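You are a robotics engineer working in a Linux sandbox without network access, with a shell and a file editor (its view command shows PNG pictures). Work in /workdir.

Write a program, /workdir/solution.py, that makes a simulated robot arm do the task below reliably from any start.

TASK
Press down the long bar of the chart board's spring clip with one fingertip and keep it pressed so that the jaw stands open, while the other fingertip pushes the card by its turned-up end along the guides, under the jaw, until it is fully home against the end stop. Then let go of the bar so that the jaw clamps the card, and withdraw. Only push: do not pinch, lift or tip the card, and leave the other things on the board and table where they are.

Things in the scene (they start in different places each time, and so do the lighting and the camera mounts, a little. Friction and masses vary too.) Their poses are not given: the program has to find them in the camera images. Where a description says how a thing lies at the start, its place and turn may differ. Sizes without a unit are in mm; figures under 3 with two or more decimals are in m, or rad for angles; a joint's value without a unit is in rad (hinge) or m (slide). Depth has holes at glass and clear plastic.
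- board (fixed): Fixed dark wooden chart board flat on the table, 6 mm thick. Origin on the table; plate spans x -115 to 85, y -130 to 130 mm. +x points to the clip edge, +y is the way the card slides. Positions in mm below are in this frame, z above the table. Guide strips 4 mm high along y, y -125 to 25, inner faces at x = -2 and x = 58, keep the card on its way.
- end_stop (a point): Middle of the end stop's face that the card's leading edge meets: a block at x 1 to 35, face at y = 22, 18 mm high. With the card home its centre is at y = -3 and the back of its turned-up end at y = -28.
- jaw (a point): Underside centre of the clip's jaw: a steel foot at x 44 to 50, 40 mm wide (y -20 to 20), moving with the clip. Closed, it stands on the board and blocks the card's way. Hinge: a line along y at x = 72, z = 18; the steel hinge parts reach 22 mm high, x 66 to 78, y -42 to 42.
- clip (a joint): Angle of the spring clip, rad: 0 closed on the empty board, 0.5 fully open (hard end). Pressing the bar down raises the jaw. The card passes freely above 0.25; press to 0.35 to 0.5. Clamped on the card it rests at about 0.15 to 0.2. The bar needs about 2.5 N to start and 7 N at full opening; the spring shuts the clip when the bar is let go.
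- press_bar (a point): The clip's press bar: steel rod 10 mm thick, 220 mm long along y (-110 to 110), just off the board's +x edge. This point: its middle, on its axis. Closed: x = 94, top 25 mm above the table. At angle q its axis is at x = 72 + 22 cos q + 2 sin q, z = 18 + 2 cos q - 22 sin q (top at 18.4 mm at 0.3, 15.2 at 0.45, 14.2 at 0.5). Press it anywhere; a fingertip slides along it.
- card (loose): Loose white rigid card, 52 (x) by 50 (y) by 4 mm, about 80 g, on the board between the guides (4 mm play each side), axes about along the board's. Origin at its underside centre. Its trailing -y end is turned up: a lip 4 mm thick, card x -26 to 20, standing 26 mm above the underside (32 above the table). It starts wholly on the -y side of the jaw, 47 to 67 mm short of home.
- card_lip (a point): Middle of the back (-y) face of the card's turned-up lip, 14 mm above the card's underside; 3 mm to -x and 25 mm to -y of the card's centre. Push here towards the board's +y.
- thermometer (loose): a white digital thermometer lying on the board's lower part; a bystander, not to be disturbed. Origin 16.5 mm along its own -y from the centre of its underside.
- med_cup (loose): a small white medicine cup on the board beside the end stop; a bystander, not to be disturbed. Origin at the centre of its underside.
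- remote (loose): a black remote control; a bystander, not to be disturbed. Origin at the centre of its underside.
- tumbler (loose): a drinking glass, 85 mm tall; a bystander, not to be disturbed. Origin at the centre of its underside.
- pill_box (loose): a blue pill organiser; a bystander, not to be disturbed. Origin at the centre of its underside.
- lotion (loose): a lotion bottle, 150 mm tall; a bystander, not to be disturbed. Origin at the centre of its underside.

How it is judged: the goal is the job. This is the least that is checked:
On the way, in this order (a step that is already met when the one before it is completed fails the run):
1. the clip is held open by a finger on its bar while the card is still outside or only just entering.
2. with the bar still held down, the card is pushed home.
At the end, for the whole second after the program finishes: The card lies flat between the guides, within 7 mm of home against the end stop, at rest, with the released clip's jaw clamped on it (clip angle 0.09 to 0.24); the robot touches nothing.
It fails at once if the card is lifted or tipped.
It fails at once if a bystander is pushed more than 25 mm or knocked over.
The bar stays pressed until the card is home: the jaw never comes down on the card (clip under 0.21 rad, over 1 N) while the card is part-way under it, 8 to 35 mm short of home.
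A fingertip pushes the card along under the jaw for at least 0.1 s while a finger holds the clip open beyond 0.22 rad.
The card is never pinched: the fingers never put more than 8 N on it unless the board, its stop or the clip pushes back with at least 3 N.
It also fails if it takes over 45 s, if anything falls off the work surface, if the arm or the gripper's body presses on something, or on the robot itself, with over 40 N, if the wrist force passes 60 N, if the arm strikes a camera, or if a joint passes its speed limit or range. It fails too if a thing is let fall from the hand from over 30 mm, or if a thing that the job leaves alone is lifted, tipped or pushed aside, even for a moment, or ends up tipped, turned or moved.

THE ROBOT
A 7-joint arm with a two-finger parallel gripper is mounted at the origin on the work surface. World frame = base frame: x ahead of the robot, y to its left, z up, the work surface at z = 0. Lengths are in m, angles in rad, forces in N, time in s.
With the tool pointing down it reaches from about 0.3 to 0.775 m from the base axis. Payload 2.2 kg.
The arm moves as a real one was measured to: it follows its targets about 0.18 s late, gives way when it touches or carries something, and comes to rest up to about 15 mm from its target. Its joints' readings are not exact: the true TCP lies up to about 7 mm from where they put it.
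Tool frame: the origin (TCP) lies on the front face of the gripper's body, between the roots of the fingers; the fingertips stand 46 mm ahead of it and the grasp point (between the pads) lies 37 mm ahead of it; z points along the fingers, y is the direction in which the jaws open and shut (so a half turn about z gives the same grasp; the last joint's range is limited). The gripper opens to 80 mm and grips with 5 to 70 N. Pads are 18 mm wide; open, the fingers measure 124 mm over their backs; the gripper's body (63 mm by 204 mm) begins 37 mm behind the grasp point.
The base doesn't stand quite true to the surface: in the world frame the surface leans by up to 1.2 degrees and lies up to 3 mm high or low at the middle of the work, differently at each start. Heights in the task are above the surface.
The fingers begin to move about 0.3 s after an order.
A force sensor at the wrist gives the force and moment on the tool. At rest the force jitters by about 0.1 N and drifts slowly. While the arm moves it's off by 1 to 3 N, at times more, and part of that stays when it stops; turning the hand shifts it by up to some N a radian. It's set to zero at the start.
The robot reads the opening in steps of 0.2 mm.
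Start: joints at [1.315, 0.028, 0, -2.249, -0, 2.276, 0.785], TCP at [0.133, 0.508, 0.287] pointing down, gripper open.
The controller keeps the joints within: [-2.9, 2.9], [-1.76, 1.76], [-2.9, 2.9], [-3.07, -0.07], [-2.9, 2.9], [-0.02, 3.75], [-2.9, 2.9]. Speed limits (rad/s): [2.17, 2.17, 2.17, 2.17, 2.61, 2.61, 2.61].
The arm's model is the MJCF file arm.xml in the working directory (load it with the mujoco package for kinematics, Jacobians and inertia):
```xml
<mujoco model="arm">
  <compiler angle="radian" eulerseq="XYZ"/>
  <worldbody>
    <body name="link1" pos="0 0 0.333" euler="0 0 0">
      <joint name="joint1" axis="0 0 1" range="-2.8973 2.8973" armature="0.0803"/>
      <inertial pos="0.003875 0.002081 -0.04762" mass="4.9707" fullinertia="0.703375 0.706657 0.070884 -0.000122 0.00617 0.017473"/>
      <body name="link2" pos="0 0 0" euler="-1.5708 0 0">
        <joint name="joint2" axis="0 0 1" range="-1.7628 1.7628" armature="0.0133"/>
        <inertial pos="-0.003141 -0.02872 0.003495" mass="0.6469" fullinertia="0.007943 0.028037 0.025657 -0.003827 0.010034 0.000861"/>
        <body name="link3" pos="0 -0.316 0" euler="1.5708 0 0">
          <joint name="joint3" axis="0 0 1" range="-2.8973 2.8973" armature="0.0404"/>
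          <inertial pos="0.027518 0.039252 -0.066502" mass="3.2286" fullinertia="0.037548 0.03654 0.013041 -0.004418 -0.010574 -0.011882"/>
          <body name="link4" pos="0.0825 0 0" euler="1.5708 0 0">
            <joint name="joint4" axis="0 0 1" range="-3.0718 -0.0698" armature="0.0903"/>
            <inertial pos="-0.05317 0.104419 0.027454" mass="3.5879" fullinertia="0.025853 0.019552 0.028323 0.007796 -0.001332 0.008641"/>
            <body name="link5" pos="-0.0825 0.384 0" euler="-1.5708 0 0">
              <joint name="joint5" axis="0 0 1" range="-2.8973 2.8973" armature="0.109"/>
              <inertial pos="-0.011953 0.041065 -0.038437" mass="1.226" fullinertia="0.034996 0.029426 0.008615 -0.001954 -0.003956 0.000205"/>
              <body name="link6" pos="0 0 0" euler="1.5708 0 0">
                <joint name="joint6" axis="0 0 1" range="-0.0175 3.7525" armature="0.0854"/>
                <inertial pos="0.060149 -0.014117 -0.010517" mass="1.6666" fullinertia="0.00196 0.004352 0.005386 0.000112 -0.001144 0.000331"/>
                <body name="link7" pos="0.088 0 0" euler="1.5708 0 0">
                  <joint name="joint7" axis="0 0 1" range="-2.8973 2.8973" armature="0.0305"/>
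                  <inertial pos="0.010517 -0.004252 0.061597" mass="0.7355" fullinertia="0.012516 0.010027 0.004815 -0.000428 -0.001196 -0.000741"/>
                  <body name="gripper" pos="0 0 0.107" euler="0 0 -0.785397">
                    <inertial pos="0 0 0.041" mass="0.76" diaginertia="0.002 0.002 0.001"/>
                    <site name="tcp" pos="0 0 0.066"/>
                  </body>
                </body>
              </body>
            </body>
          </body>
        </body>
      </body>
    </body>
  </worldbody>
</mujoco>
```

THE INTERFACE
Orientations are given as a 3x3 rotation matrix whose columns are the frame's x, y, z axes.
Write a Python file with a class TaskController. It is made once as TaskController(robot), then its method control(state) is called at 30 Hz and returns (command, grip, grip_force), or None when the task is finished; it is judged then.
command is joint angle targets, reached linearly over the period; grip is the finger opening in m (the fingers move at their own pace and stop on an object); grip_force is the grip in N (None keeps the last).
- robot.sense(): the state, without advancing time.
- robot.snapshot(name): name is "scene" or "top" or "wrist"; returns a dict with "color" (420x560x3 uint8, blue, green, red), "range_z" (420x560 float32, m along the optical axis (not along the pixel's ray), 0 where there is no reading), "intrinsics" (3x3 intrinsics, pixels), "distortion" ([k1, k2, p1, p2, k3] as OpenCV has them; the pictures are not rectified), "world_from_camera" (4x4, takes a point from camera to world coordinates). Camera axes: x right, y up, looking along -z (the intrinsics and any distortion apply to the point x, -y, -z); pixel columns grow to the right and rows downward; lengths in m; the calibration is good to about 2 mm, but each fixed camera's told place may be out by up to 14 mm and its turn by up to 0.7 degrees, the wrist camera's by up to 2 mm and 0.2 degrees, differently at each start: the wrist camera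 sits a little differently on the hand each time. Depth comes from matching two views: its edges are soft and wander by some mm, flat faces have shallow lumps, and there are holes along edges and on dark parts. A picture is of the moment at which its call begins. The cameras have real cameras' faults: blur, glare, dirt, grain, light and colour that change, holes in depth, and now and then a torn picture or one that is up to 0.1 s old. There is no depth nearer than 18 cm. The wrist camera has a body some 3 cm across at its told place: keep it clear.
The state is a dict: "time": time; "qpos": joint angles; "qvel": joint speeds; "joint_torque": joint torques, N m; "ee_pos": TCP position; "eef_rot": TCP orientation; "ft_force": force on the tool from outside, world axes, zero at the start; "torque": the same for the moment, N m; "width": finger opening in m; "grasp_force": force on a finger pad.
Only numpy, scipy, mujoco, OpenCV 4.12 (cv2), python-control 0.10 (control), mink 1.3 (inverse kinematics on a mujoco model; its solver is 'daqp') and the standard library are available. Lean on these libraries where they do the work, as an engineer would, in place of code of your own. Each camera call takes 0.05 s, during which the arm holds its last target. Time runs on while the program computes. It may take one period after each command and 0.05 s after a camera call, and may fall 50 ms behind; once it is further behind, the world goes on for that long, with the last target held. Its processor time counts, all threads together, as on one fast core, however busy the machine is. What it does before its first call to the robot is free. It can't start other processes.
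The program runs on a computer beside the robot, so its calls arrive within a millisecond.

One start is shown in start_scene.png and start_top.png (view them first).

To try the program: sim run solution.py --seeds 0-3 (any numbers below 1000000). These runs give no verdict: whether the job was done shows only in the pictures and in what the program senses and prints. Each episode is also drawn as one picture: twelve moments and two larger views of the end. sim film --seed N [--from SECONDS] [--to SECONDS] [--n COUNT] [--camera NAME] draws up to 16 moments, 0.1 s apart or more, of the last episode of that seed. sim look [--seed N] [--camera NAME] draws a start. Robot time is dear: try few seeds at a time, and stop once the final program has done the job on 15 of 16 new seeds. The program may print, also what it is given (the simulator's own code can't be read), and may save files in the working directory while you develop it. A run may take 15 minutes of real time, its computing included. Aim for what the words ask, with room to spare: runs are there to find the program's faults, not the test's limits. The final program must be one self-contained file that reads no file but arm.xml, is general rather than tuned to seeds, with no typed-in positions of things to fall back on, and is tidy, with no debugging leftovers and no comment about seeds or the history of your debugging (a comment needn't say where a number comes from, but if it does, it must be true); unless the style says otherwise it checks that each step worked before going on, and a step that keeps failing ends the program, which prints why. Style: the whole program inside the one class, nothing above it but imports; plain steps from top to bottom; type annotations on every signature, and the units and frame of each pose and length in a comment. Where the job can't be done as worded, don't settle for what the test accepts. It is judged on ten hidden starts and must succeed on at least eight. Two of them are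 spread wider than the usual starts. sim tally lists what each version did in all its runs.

```bash
cd /workdir; ls -la; sim --help; nproc
```

View /workdir/start_scene.png

View /workdir/start_top.png

```text
total 612
drwxr-xr-x  3 agent agent   4096 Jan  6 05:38 .
drwxr-xr-x 23 root  root    4096 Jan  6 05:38 ..
-rw-r--r--  1 agent agent   2543 Jan  1  1970 arm.xml
drwxr-xr-x  2 agent agent   4096 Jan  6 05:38 pics
-rw-r--r--  1 agent agent 333489 Jan  1  1970 start_scene.png
-rw-r--r--  1 agent agent 272357 Jan  1  1970 start_top.png
usage: sim [-h] {run,look,film,tally} ...

positional arguments:
  {run,look,film,tally}

options:
  -h, --help            show this help message and exit
4
```

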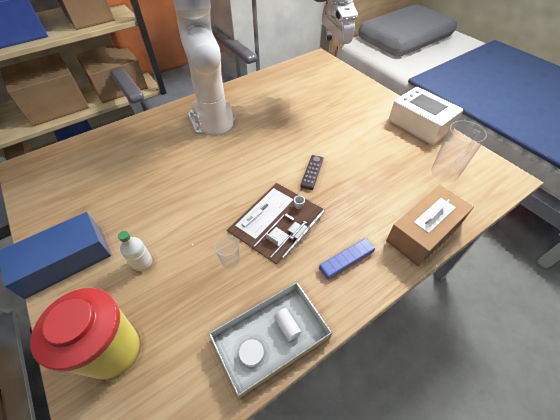

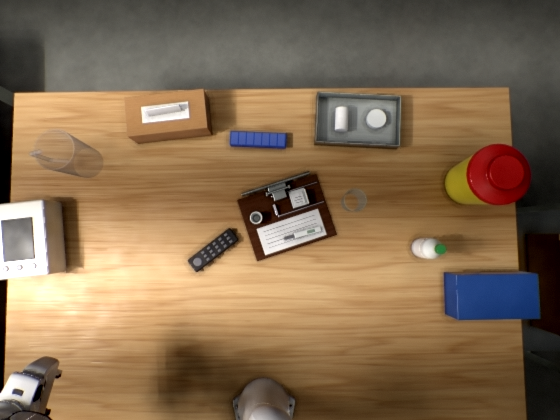

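```bash
cd /workdir; for c in run look film tally; do sim $c --help; done; ls pics; python3 -c "import matplotlib; print('mpl')"; python3 --version; sim look --seed 1; sim look --seed 2 --camera top
```

```bash
cd /workdir; python3 -c "
import cv2
a=cv2.imread('start_top.png')[160:275,225:350];b=cv2.imread('start_scene.png')[165:280,215:340]
cv2.imwrite('z.png',cv2.resize(cv2.hconcat([a,b]),None,fx=6,fy=6,interpolation=cv2.INTER_CUBIC))"
```

View /workdir/z.png

```text
usage: sim run [-h] [--seeds SEEDS] [--film] program

positional arguments:
  program

options:
  -h, --help     show this help message and exit
  --seeds SEEDS
  --film
usage: sim look [-h] [--seed SEED] [--camera CAMERA]

options:
  -h, --help       show this help message and exit
  --seed SEED
  --camera CAMERA
usage: sim film [-h] [--seed SEED] [--from START] [--to STOP] [--n N]
                [--camera CAMERA]

options:
  -h, --help       show this help message and exit
  --seed SEED
  --from START
  --to STOP
  --n N
  --camera CAMERA
usage: sim tally [-h] [program]

positional arguments:
  program

options:
  -h, --help  show this help message and exit
mpl
Python 3.13.15
picture: /workdir/pics/look_1.png
picture: /workdir/pics/look_2.png
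```

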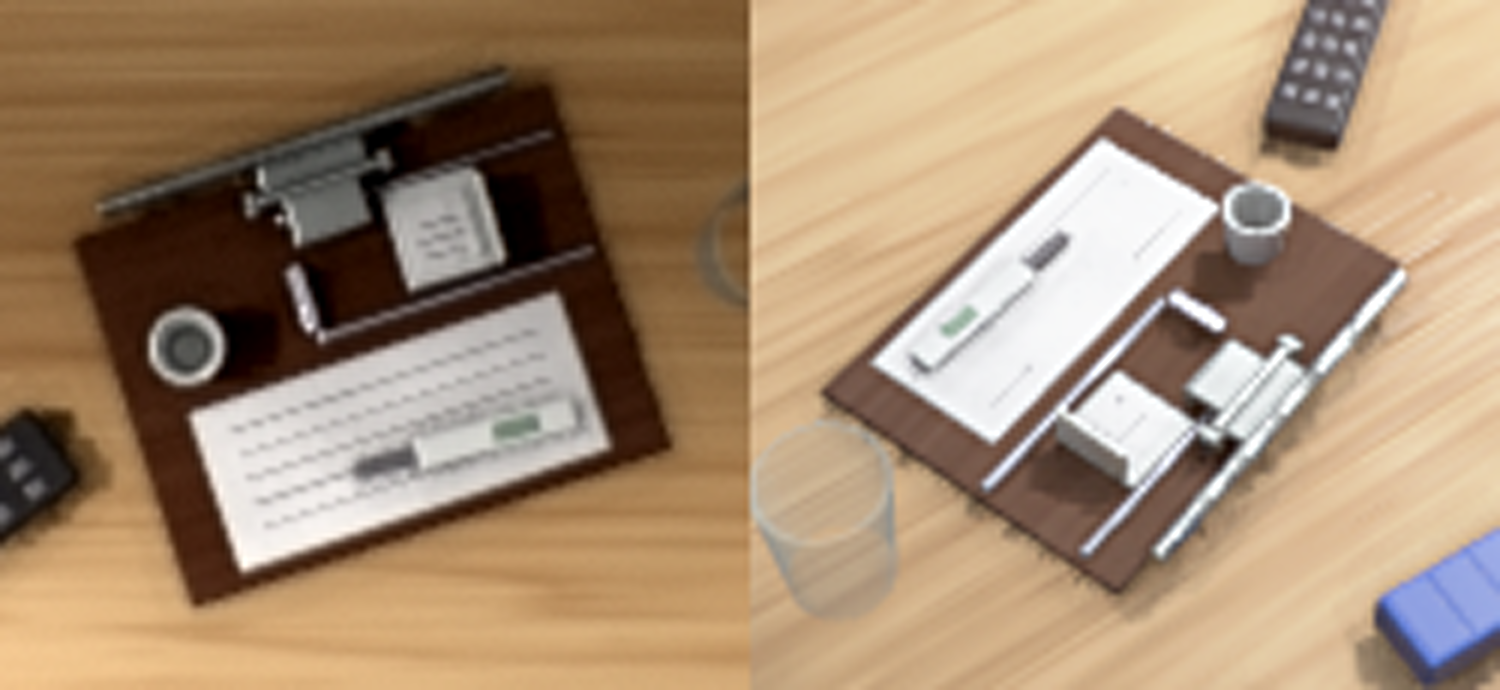

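View /workdir/pics/look_1.png

View /workdir/pics/look_2.png

```bash
cd /workdir; for s in 3 4 5 6 7 8 9 10 11; do sim look --seed $s --camera top; done; python3 -c "
import cv2
im=[cv2.imread(f'pics/look_{s}.png') for s in range(3,12)]
print(im[0].shape)
cv2.imwrite('z.png',cv2.vconcat([cv2.hconcat(im[i:i+3]) for i in (0,3,6)]))"
```

View /workdir/z.png

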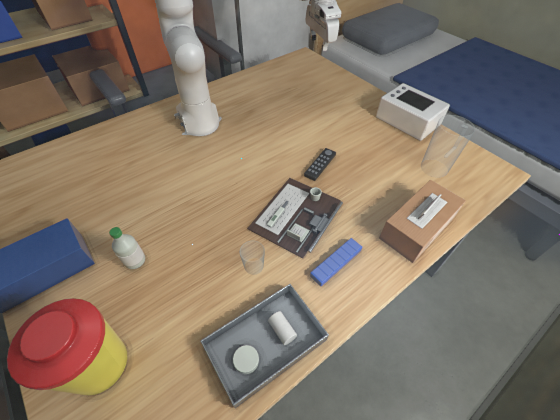

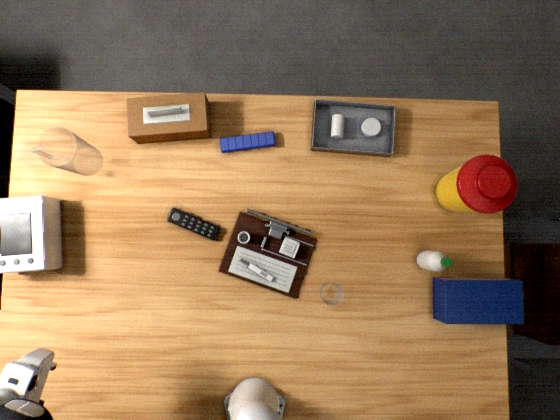

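```text
picture: /workdir/pics/look_3.png
picture: /workdir/pics/look_4.png
picture: /workdir/pics/look_5.png
picture: /workdir/pics/look_6.png
picture: /workdir/pics/look_7.png
picture: /workdir/pics/look_8.png
picture: /workdir/pics/look_9.png
picture: /workdir/pics/look_10.png
picture: /workdir/pics/look_11.png
(420, 560, 3)
```

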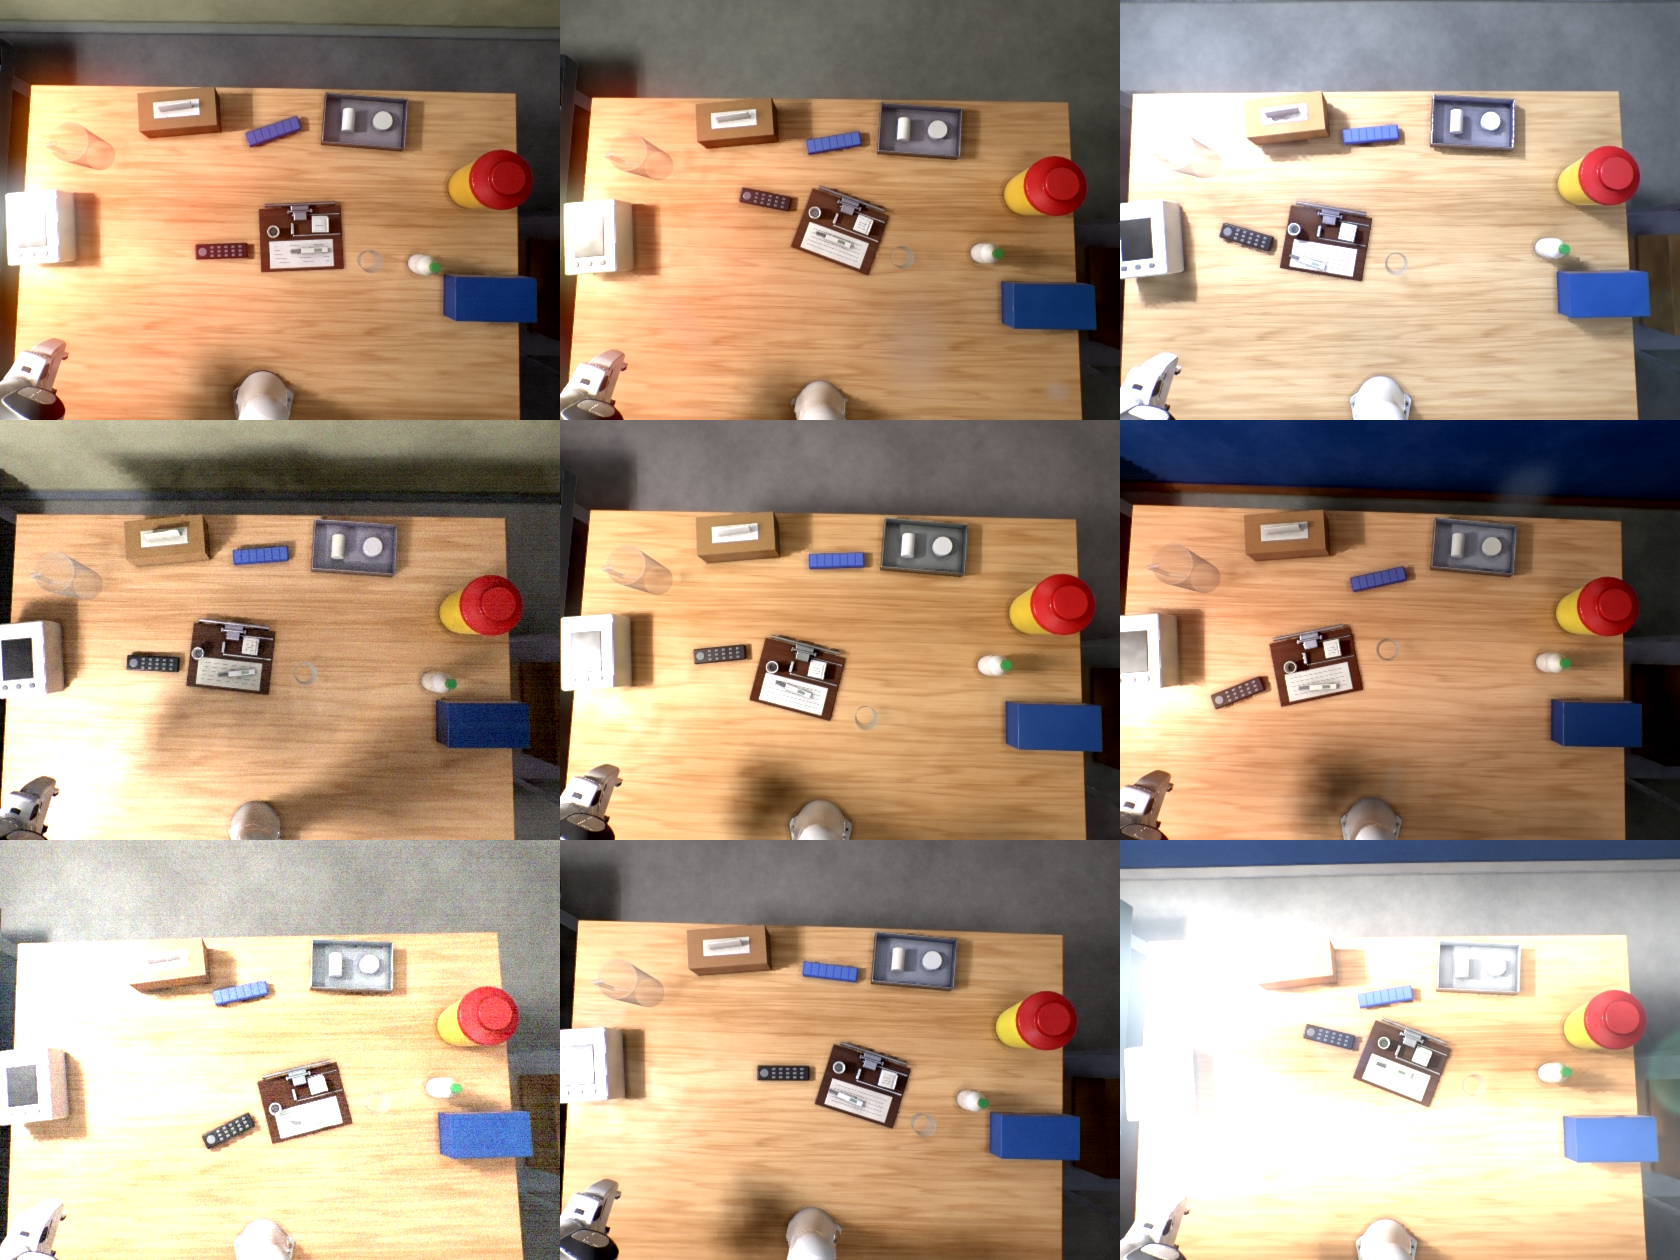

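```bash
cd /workdir; mkdir -p data; cat > explore.py <<'E'
import numpy as np, mujoco, pickle, time
from scipy.spatial.transform import Rotation as Ro
class TaskController:
    def __init__(s, robot):
        s.r=robot; s.m=mujoco.MjModel.from_xml_path('arm.xml'); s.d=mujoco.MjData(s.m)
        s.g=s.run(); s.log=[]; s.snaps={}; s.w=0.08
    def control(s,st):
        s.st=st
        c=next(s.g,None)
        if c is None:
            pickle.dump((s.log,s.snaps),open(f'data/ex_{int(time.time()*10)}.pkl','wb')); return None
        s.log.append((dict(st),c.copy())); return c,s.w,20
    def ik(s,p,R,q):
        q=q.copy()
        for i in range(50):
            s.d.qpos[:]=q; mujoco.mj_kinematics(s.m,s.d); mujoco.mj_comPos(s.m,s.d)
            J=np.zeros((6,7)); mujoco.mj_jacSite(s.m,s.d,J[:3],J[3:],0)
            e=np.r_[p-s.d.site_xpos[0],Ro.from_matrix(R@s.d.site_xmat[0].reshape(3,3).T).as_rotvec()]
            J[:,2]=0
            q+=0.5*np.linalg.lstsq(J,e,rcond=None)[0]
        return q
    def mv(s,q,T,hold=0.8):
        q0=s.q.copy(); n=int(T*30)
        for i in range(1,n+1):
            u=i/n; s.q=q0+(q-q0)*(10*u**3-15*u**4+6*u**5); yield s.q
        for i in range(int(hold*30)): yield s.q
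    def snap(s,k,n): s.snaps[k]=(s.r.snapshot(n),s.r.sense())
    def run(s):
        s.q=np.array(s.st['qpos'])
        for n in('top','scene','wrist'): s.snap(n,n)
        R=np.array([[0,1,0],[1,0,0],[0,0,-1.]])
        s.w=0.058
        yield from s.mv(s.ik(np.array([.52,-.05,.3]),R,s.q),2.5)
        s.snap('w1','wrist'); s.snap('s1','scene')
        yield from s.mv(s.ik(np.array([.52,-.05,.2]),R,s.q),1.2)
        s.snap('w2','wrist')
        yield from s.mv(s.ik(np.array([.56,-.10,.16]),R,s.q),1.2)
        s.snap('w3','wrist'); s.snap('s3','scene')
        q0=s.q.copy(); q1=s.ik(np.array([.56,-.03,.16]),R,s.q)
        for i in range(90):
            s.q=q0+(q1-q0)*(i+1)/90; yield s.q
        for i in range(20): yield s.q
E
sim run explore.py --seeds 0; python3 -c "
import pickle,glob,cv2,numpy as np
np.set_printoptions(precision=4,suppress=True,linewidth=200)
log,sn=pickle.load(open(sorted(glob.glob('data/ex*'))[-1],'rb'))
for k,(a,st) in sn.items():
    T=np.eye(4);T[:3,:3]=st['eef_rot'];T[:3,3]=st['ee_pos']
    print(k,a['intrinsics'].ravel(),a['distortion'],st['ee_pos']);print(np.linalg.inv(T)@a['world_from_camera'] if k[0]=='w' else a['world_from_camera'])
r=[cv2.hconcat([sn[k][0]['color'] for k in ('w1','w2','w3')]),cv2.hconcat([cv2.applyColorMap(np.uint8(np.clip((sn[k][0]['range_z']-np.median(sn[k][0]['range_z']))*3000+128,0,255)),2) for k in ('w1','w2','w3')]),cv2.hconcat([sn[k][0]['color'] for k in ('wrist','s1','s3')])]
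cv2.imwrite('z.png',cv2.vconcat(r))
for st,c in log[::6]: print(round(st['time'],2),(c-st['qpos'])*1000,st['ee_pos'],st['ft_force'])
"
```

View /workdir/z.png

```text
seed 0: ran (12.67 s)
  peaks (forces smoothed over 0.04 s; joint_speed as a share of its limit): {'wrist_N': 1.24, 'joint_speed': 0.48}
seed 0 drawn, picture: /workdir/pics/film_1_0.png
1 run
top [379.8462   0.     276.07     0.     379.3737 211.2325   0.       0.       1.    ] [-0.0552  0.0623 -0.0002  0.0015 -0.0211] [0.1329 0.5082 0.2882]
[[-0.013   0.9968 -0.0785  0.5021]
 [-0.9999 -0.0138 -0.0086 -0.0684]
 [-0.0096  0.0784  0.9969  1.1882]
 [ 0.      0.      0.      1.    ]]
scene [321.72   0.   279.5    0.   321.72 209.5    0.     0.     1.  ] [0. 0. 0. 0. 0.] [0.1329 0.5082 0.2882]
[[ 0.5865 -0.6485  0.4852  1.0662]
 [ 0.8099  0.4599 -0.3641 -0.4144]
 [ 0.013   0.6065  0.7949  0.86  ]
 [ 0.      0.      0.      1.    ]]
wrist [343.595    0.     286.4213   0.     343.1575 212.9825   0.       0.       1.    ] [-0.0549  0.0611 -0.      0.001  -0.0206] [0.1329 0.5082 0.2882]
[[-0.0006  0.9421  0.3352  0.0729]
 [ 1.      0.0006  0.0001  0.0248]
 [-0.0001  0.3352 -0.9421 -0.0467]
 [ 0.      0.      0.      1.    ]]
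w1 [343.595    0.     286.4213   0.     343.1575 212.9825   0.       0.       1.    ] [-0.0549  0.0611 -0.      0.001  -0.0206] [ 0.5239 -0.0476  0.2953]
[[-0.0006  0.9421  0.3352  0.0729]
 [ 1.      0.0006  0.0001  0.0249]
 [-0.0001  0.3352 -0.9421 -0.0467]
 [ 0.      0.      0.      1.    ]]
s1 [321.72   0.   279.5    0.   321.72 209.5    0.     0.     1.  ] [0. 0. 0. 0. 0.] [ 0.5239 -0.0476  0.2953]
[[ 0.5865 -0.6485  0.4852  1.0662]
 [ 0.8099  0.4599 -0.3641 -0.4144]
 [ 0.013   0.6065  0.7949  0.86  ]
 [ 0.      0.      0.      1.    ]]
w2 [343.595    0.     286.4213   0.     343.1575 212.9825   0.       0.       1.    ] [-0.0549  0.0611 -0.      0.001  -0.0206] [ 0.5237 -0.0479  0.2021]
[[-0.0006  0.9421  0.3352  0.0729]
 [ 1.      0.0006  0.0001  0.0249]
 [-0.0001  0.3352 -0.9421 -0.0467]
 [ 0.      0.      0.      1.    ]]
w3 [343.595    0.     286.4213   0.     343.1575 212.9825   0.       0.       1.    ] [-0.0549  0.0611 -0.      0.001  -0.0206] [ 0.5549 -0.097   0.1629]
[[-0.0005  0.9421  0.3352  0.0729]
 [ 1.      0.0005  0.0001  0.0249]
 [-0.0001  0.3352 -0.9421 -0.0467]
 [ 0.      0.      0.      1.    ]]
s3 [321.72   0.   279.5    0.   321.72 209.5    0.     0.     1.  ] [0. 0. 0. 0. 0.] [ 0.5549 -0.097   0.1629]
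[[ 0.5865 -0.6485  0.4852  1.0662]
 [ 0.8099  0.4599 -0.3641 -0.4144]
 [ 0.013   0.6065  0.7949  0.86  ]
 [ 0.      0.      0.      1.    ]]
0.0 [-0.0328 -0.0006  0.      0.0001 -0.     -0.0007 -0.0387] [0.1329 0.5082 0.2882] [0. 0. 0.]
0.35 [ -9.9157  -0.1911   0.0265   0.0456   0.0141  -0.2585 -11.6844] [0.1329 0.5082 0.2882] [0.059  0.2362 0.067 ]
0.55 [-48.5574  -0.9643   0.0207   0.165   -0.0221  -1.1867 -65.7763] [0.1365 0.5072 0.2882] [-0.8351  0.2513 -0.6837]
0.75 [-102.9008   -2.6383    0.586     0.3775    0.0066   -3.1974 -142.9826] [0.1575 0.5011 0.2882] [-2.3579 -0.0897  0.6057]
0.95 [-156.1064   -5.1623    4.6748    0.7478   -0.0162   -6.2485 -208.8637] [0.2048 0.4837 0.2882] [-1.6662 -0.1534 -0.8059]
1.15 [-198.8621   -8.3435   10.5349    1.2456   -0.0039  -10.1097 -259.8765] [0.2738 0.4483 0.2882] [ 0.0443  1.2218 -0.102 ]
1.35 [-224.1161  -11.9633   15.7206    0.8301   -0.0009  -14.4389 -289.9647] [0.3526 0.3898 0.2886] [-0.8178  2.3701 -1.955 ]
1.55 [-227.6803  -15.5984   19.4676   -1.3383   -0.0235  -18.816  -294.3178] [0.4266 0.3088 0.2898] [0.1647 1.8875 0.3443]
1.75 [-209.2985  -18.8651   21.776    -3.0634   -0.0063  -22.7874 -272.1915] [0.4824 0.2132 0.2907] [ 0.5748  1.3554 -0.5114]
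1.95 [-171.905   -21.3551   22.3317   -4.1183   -0.0031  -24.1558 -227.1322] [0.5142 0.118  0.2913] [ 2.202  -0.3988 -0.6843]
2.15 [-122.8435  -20.4616   22.3225   -3.9532   -0.0118  -22.711  -166.6263] [0.5257 0.0382 0.2924] [-0.6209  0.021  -0.6171]
2.35 [ -72.6168  -17.5704   22.3295   -3.7562   -0.008   -19.774  -102.596 ] [ 0.5263 -0.0164  0.2941] [-0.1456 -0.8531 -0.3758]
2.55 [-33.7064 -15.5027  21.5748  -3.764   -0.027  -17.6179 -51.4044] [ 0.5244 -0.0439  0.2951] [-0.5255 -0.7144 -0.1114]
2.75 [-18.3048 -14.8438  17.3389  -3.7311   0.0096 -16.9237 -31.3152] [ 0.5237 -0.0499  0.2954] [-0.554   0.0114 -0.2694]
2.95 [-17.8366 -14.8679  13.4164  -3.7215  -0.0255 -16.8752 -30.3504] [ 0.5239 -0.048   0.2953] [-0.2565  0.2761 -0.0548]
3.15 [-17.8205 -14.8674  12.6584  -3.7429  -0.0432 -16.8795 -30.342 ] [ 0.5239 -0.0477  0.2953] [-0.1318  0.118  -0.44  ]
3.35 [-17.84   -14.8902  12.6638  -3.7614  -0.0359 -16.878  -30.3573] [ 0.5239 -0.0477  0.2953] [-0.1709  0.1654  0.0968]
3.65 [-17.8316 -12.8274  12.6555  -4.5739  -0.0019 -14.0121 -30.3489] [ 0.5239 -0.0477  0.2954] [-0.2698  0.2439 -0.0454]
3.85 [-17.8536   8.7781  12.6549 -13.5074  -0.0209  16.5333 -30.3465] [ 0.5239 -0.0476  0.2953] [-0.3568  0.2056 -0.148 ]
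4.05 [-17.79    48.5274  12.6866 -31.0287  -0.0108  78.7581 -30.3328] [ 0.5236 -0.0477  0.2918] [-0.3829  0.1613  0.8762]
4.25 [-17.6922  64.2053  12.6819 -36.4719  -0.0431 103.4784 -30.3367] [ 0.5244 -0.0478  0.2692] [-0.1985 -0.6093  1.0556]
4.45 [-17.7039  43.9155  12.6634 -30.9331  -0.0353  81.9454 -30.351 ] [ 0.5245 -0.0479  0.2357] [ 0.1009  0.6207 -0.9541]
4.65 [-17.6899  10.3787  12.6392 -22.4172  -0.0561  42.9669 -30.3282] [ 0.5236 -0.0478  0.2106] [-0.073   0.1235 -0.9255]
4.85 [-17.7085  -5.9724  12.6733 -18.6942  -0.0754  22.9731 -30.3257] [ 0.5234 -0.0479  0.2021] [-0.3785 -0.1969 -0.576 ]
5.05 [-17.6976  -6.2101  12.6611 -18.6999  -0.0682  21.4222 -30.3306] [ 0.5237 -0.0479  0.2021] [-0.6169  0.066   0.0946]
5.25 [-17.6925  -6.1823  12.6732 -18.6812  -0.0316  21.2109 -30.3364] [ 0.5237 -0.0479  0.2021] [-0.6688 -0.2288 -0.0295]
5.45 [-17.7181  -6.1872  12.6743 -18.6831  -0.0318  21.2069 -30.3059] [ 0.5237 -0.0479  0.2021] [-0.5171  0.1325  0.0083]
5.7 [-18.6352  -3.9729  12.653  -16.8048  -0.0302  21.5159 -31.2804] [ 0.5237 -0.0479  0.2021] [-0.6693  0.2395 -0.0964]
5.9 [-27.7501  19.6689  12.6553   3.2906  -0.042   24.4332 -40.4595] [ 0.5238 -0.0483  0.2022] [-0.4531  0.0064  0.1754]
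6.1 [-40.0709  64.5153  12.6597  45.8913  -0.0692  23.3678 -52.8994] [ 0.5241 -0.0531  0.2001] [-0.3301  0.9768  0.4476]
6.3 [-43.9234  92.2104  12.6331  78.8093  -0.0728  15.8406 -57.5865] [ 0.5287 -0.0647  0.1917] [-1.4035 -0.3323  0.2702]
6.5 [-36.3675  80.0615  12.6706  72.1402  -0.0651  10.5501 -51.0049] [ 0.5393 -0.08    0.1796] [-1.2539 -0.1225 -0.2921]
6.7 [-23.0084  44.493   12.6744  43.976   -0.0614   5.5099 -38.0948] [ 0.5484 -0.0923  0.168 ] [ 0.6514 -0.1322  0.1107]
6.9 [-16.3083  20.7265  12.6734  23.2621  -0.1067   4.1479 -30.8009] [ 0.5531 -0.097   0.1626] [-0.703  -0.0975  0.3684]
7.1 [-16.2065  17.8857  12.1604  18.7762  -0.0949   4.1571 -30.3572] [ 0.5546 -0.097   0.1627] [-0.5326  0.4568  0.1213]
7.3 [-16.223   17.8811  11.9618  18.1126  -0.0748   4.1458 -30.3247] [ 0.5549 -0.0969  0.1629] [-0.4645  0.3356 -0.0317]
7.5 [-16.2196  17.869   11.9476  18.0913  -0.0953   4.1333 -30.3491] [ 0.5549 -0.0969  0.1629] [-0.46    0.0774  0.0301]
7.8 [-10.7452  17.0769  11.9123  16.7397  -0.0813   4.6746 -24.8647] [ 0.5549 -0.0969  0.163 ] [-0.3529  0.3227 -0.0263]
8.0 [ -2.548   15.8748   8.6698  14.7669  -0.0918   5.4924 -16.6578] [ 0.5552 -0.095   0.1629] [-0.6663  0.0879  0.0404]
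8.2 [ 5.6793 14.6475  2.89   12.7114 -0.0969  6.2678 -8.4408] [ 0.5558 -0.0917  0.1629] [-0.5762  0.193   0.0728]
8.4 [10.7454 13.4382 -0.0907 10.7027 -0.0826  7.0706 -0.2408] [ 0.5563 -0.0882  0.1629] [-0.5842 -0.2366  0.3346]
8.6 [11.8443 12.1881 -0.5881  8.6924 -0.1153  7.8679  7.9823] [ 0.557  -0.084   0.1629] [-0.3662 -0.1424 -0.176 ]
8.8 [12.4188 10.9818 -0.634   6.7032 -0.0833  8.6408 16.1875] [ 0.5576 -0.0797  0.1629] [-0.2145  0.1158 -0.1055]
9.0 [13.1328  9.8003 -0.6513  4.6693 -0.0669  9.4618 23.7141] [ 0.5582 -0.0755  0.1629] [-0.6477 -0.2972  0.3015]
9.2 [13.3874  8.5599 -0.6459  2.6459 -0.1122 10.2554 26.1492] [ 0.5588 -0.071   0.1629] [-0.4528 -0.2883 -0.122 ]
9.4 [13.3372  7.3357 -0.6224  0.6637 -0.0981 11.0453 26.5482] [ 0.5593 -0.0664  0.1629] [-0.6106 -0.0114  0.2424]
9.6 [13.3314  6.1086 -0.6345 -1.3446 -0.1103 11.852  26.59  ] [ 0.5599 -0.0618  0.1629] [-0.0945 -0.2577  0.5118]
9.8 [13.371   4.8916 -0.6012 -3.3815 -0.0883 12.6364 26.6533] [ 0.5604 -0.0573  0.1629] [-0.4862  0.0766 -0.0021]
10.0 [13.4272  3.6726 -0.6442 -5.378  -0.0737 13.4608 26.7043] [ 0.5608 -0.0527  0.1629] [-0.497   0.1274 -0.0788]
10.2 [13.4107  2.4623 -0.6425 -7.4227 -0.0758 14.2548 26.7055] [ 0.5612 -0.0481  0.1629] [-0.5756  0.2262 -0.1135]
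10.4 [13.4997  1.2464 -0.6442 -9.4429 -0.0715 15.0629 26.7166] [ 0.5616 -0.0435  0.1629] [-0.7124  0.2753  0.1534]
10.6 [ 13.4971   0.011   -0.6376 -11.4475  -0.0704  15.8349  26.6945] [ 0.5619 -0.0389  0.1629] [-0.1033  0.0093  0.2794]
10.8 [  8.1173  -0.3877  -0.642  -12.1125  -0.0891  16.1009  21.3396] [ 0.5622 -0.0343  0.1629] [-0.8559 -0.172   0.1091]
11.0 [  4.3953  -0.3756  -0.6336 -12.1094  -0.0954  16.1192  17.6057] [ 0.5624 -0.0322  0.1629] [-0.2434  0.2889 -0.2154]
11.2 [  4.3757  -0.3843  -0.6434 -12.1005  -0.0877  16.096   17.3564] [ 0.5624 -0.0322  0.1629] [-0.4496  0.1578 -0.0384]
```

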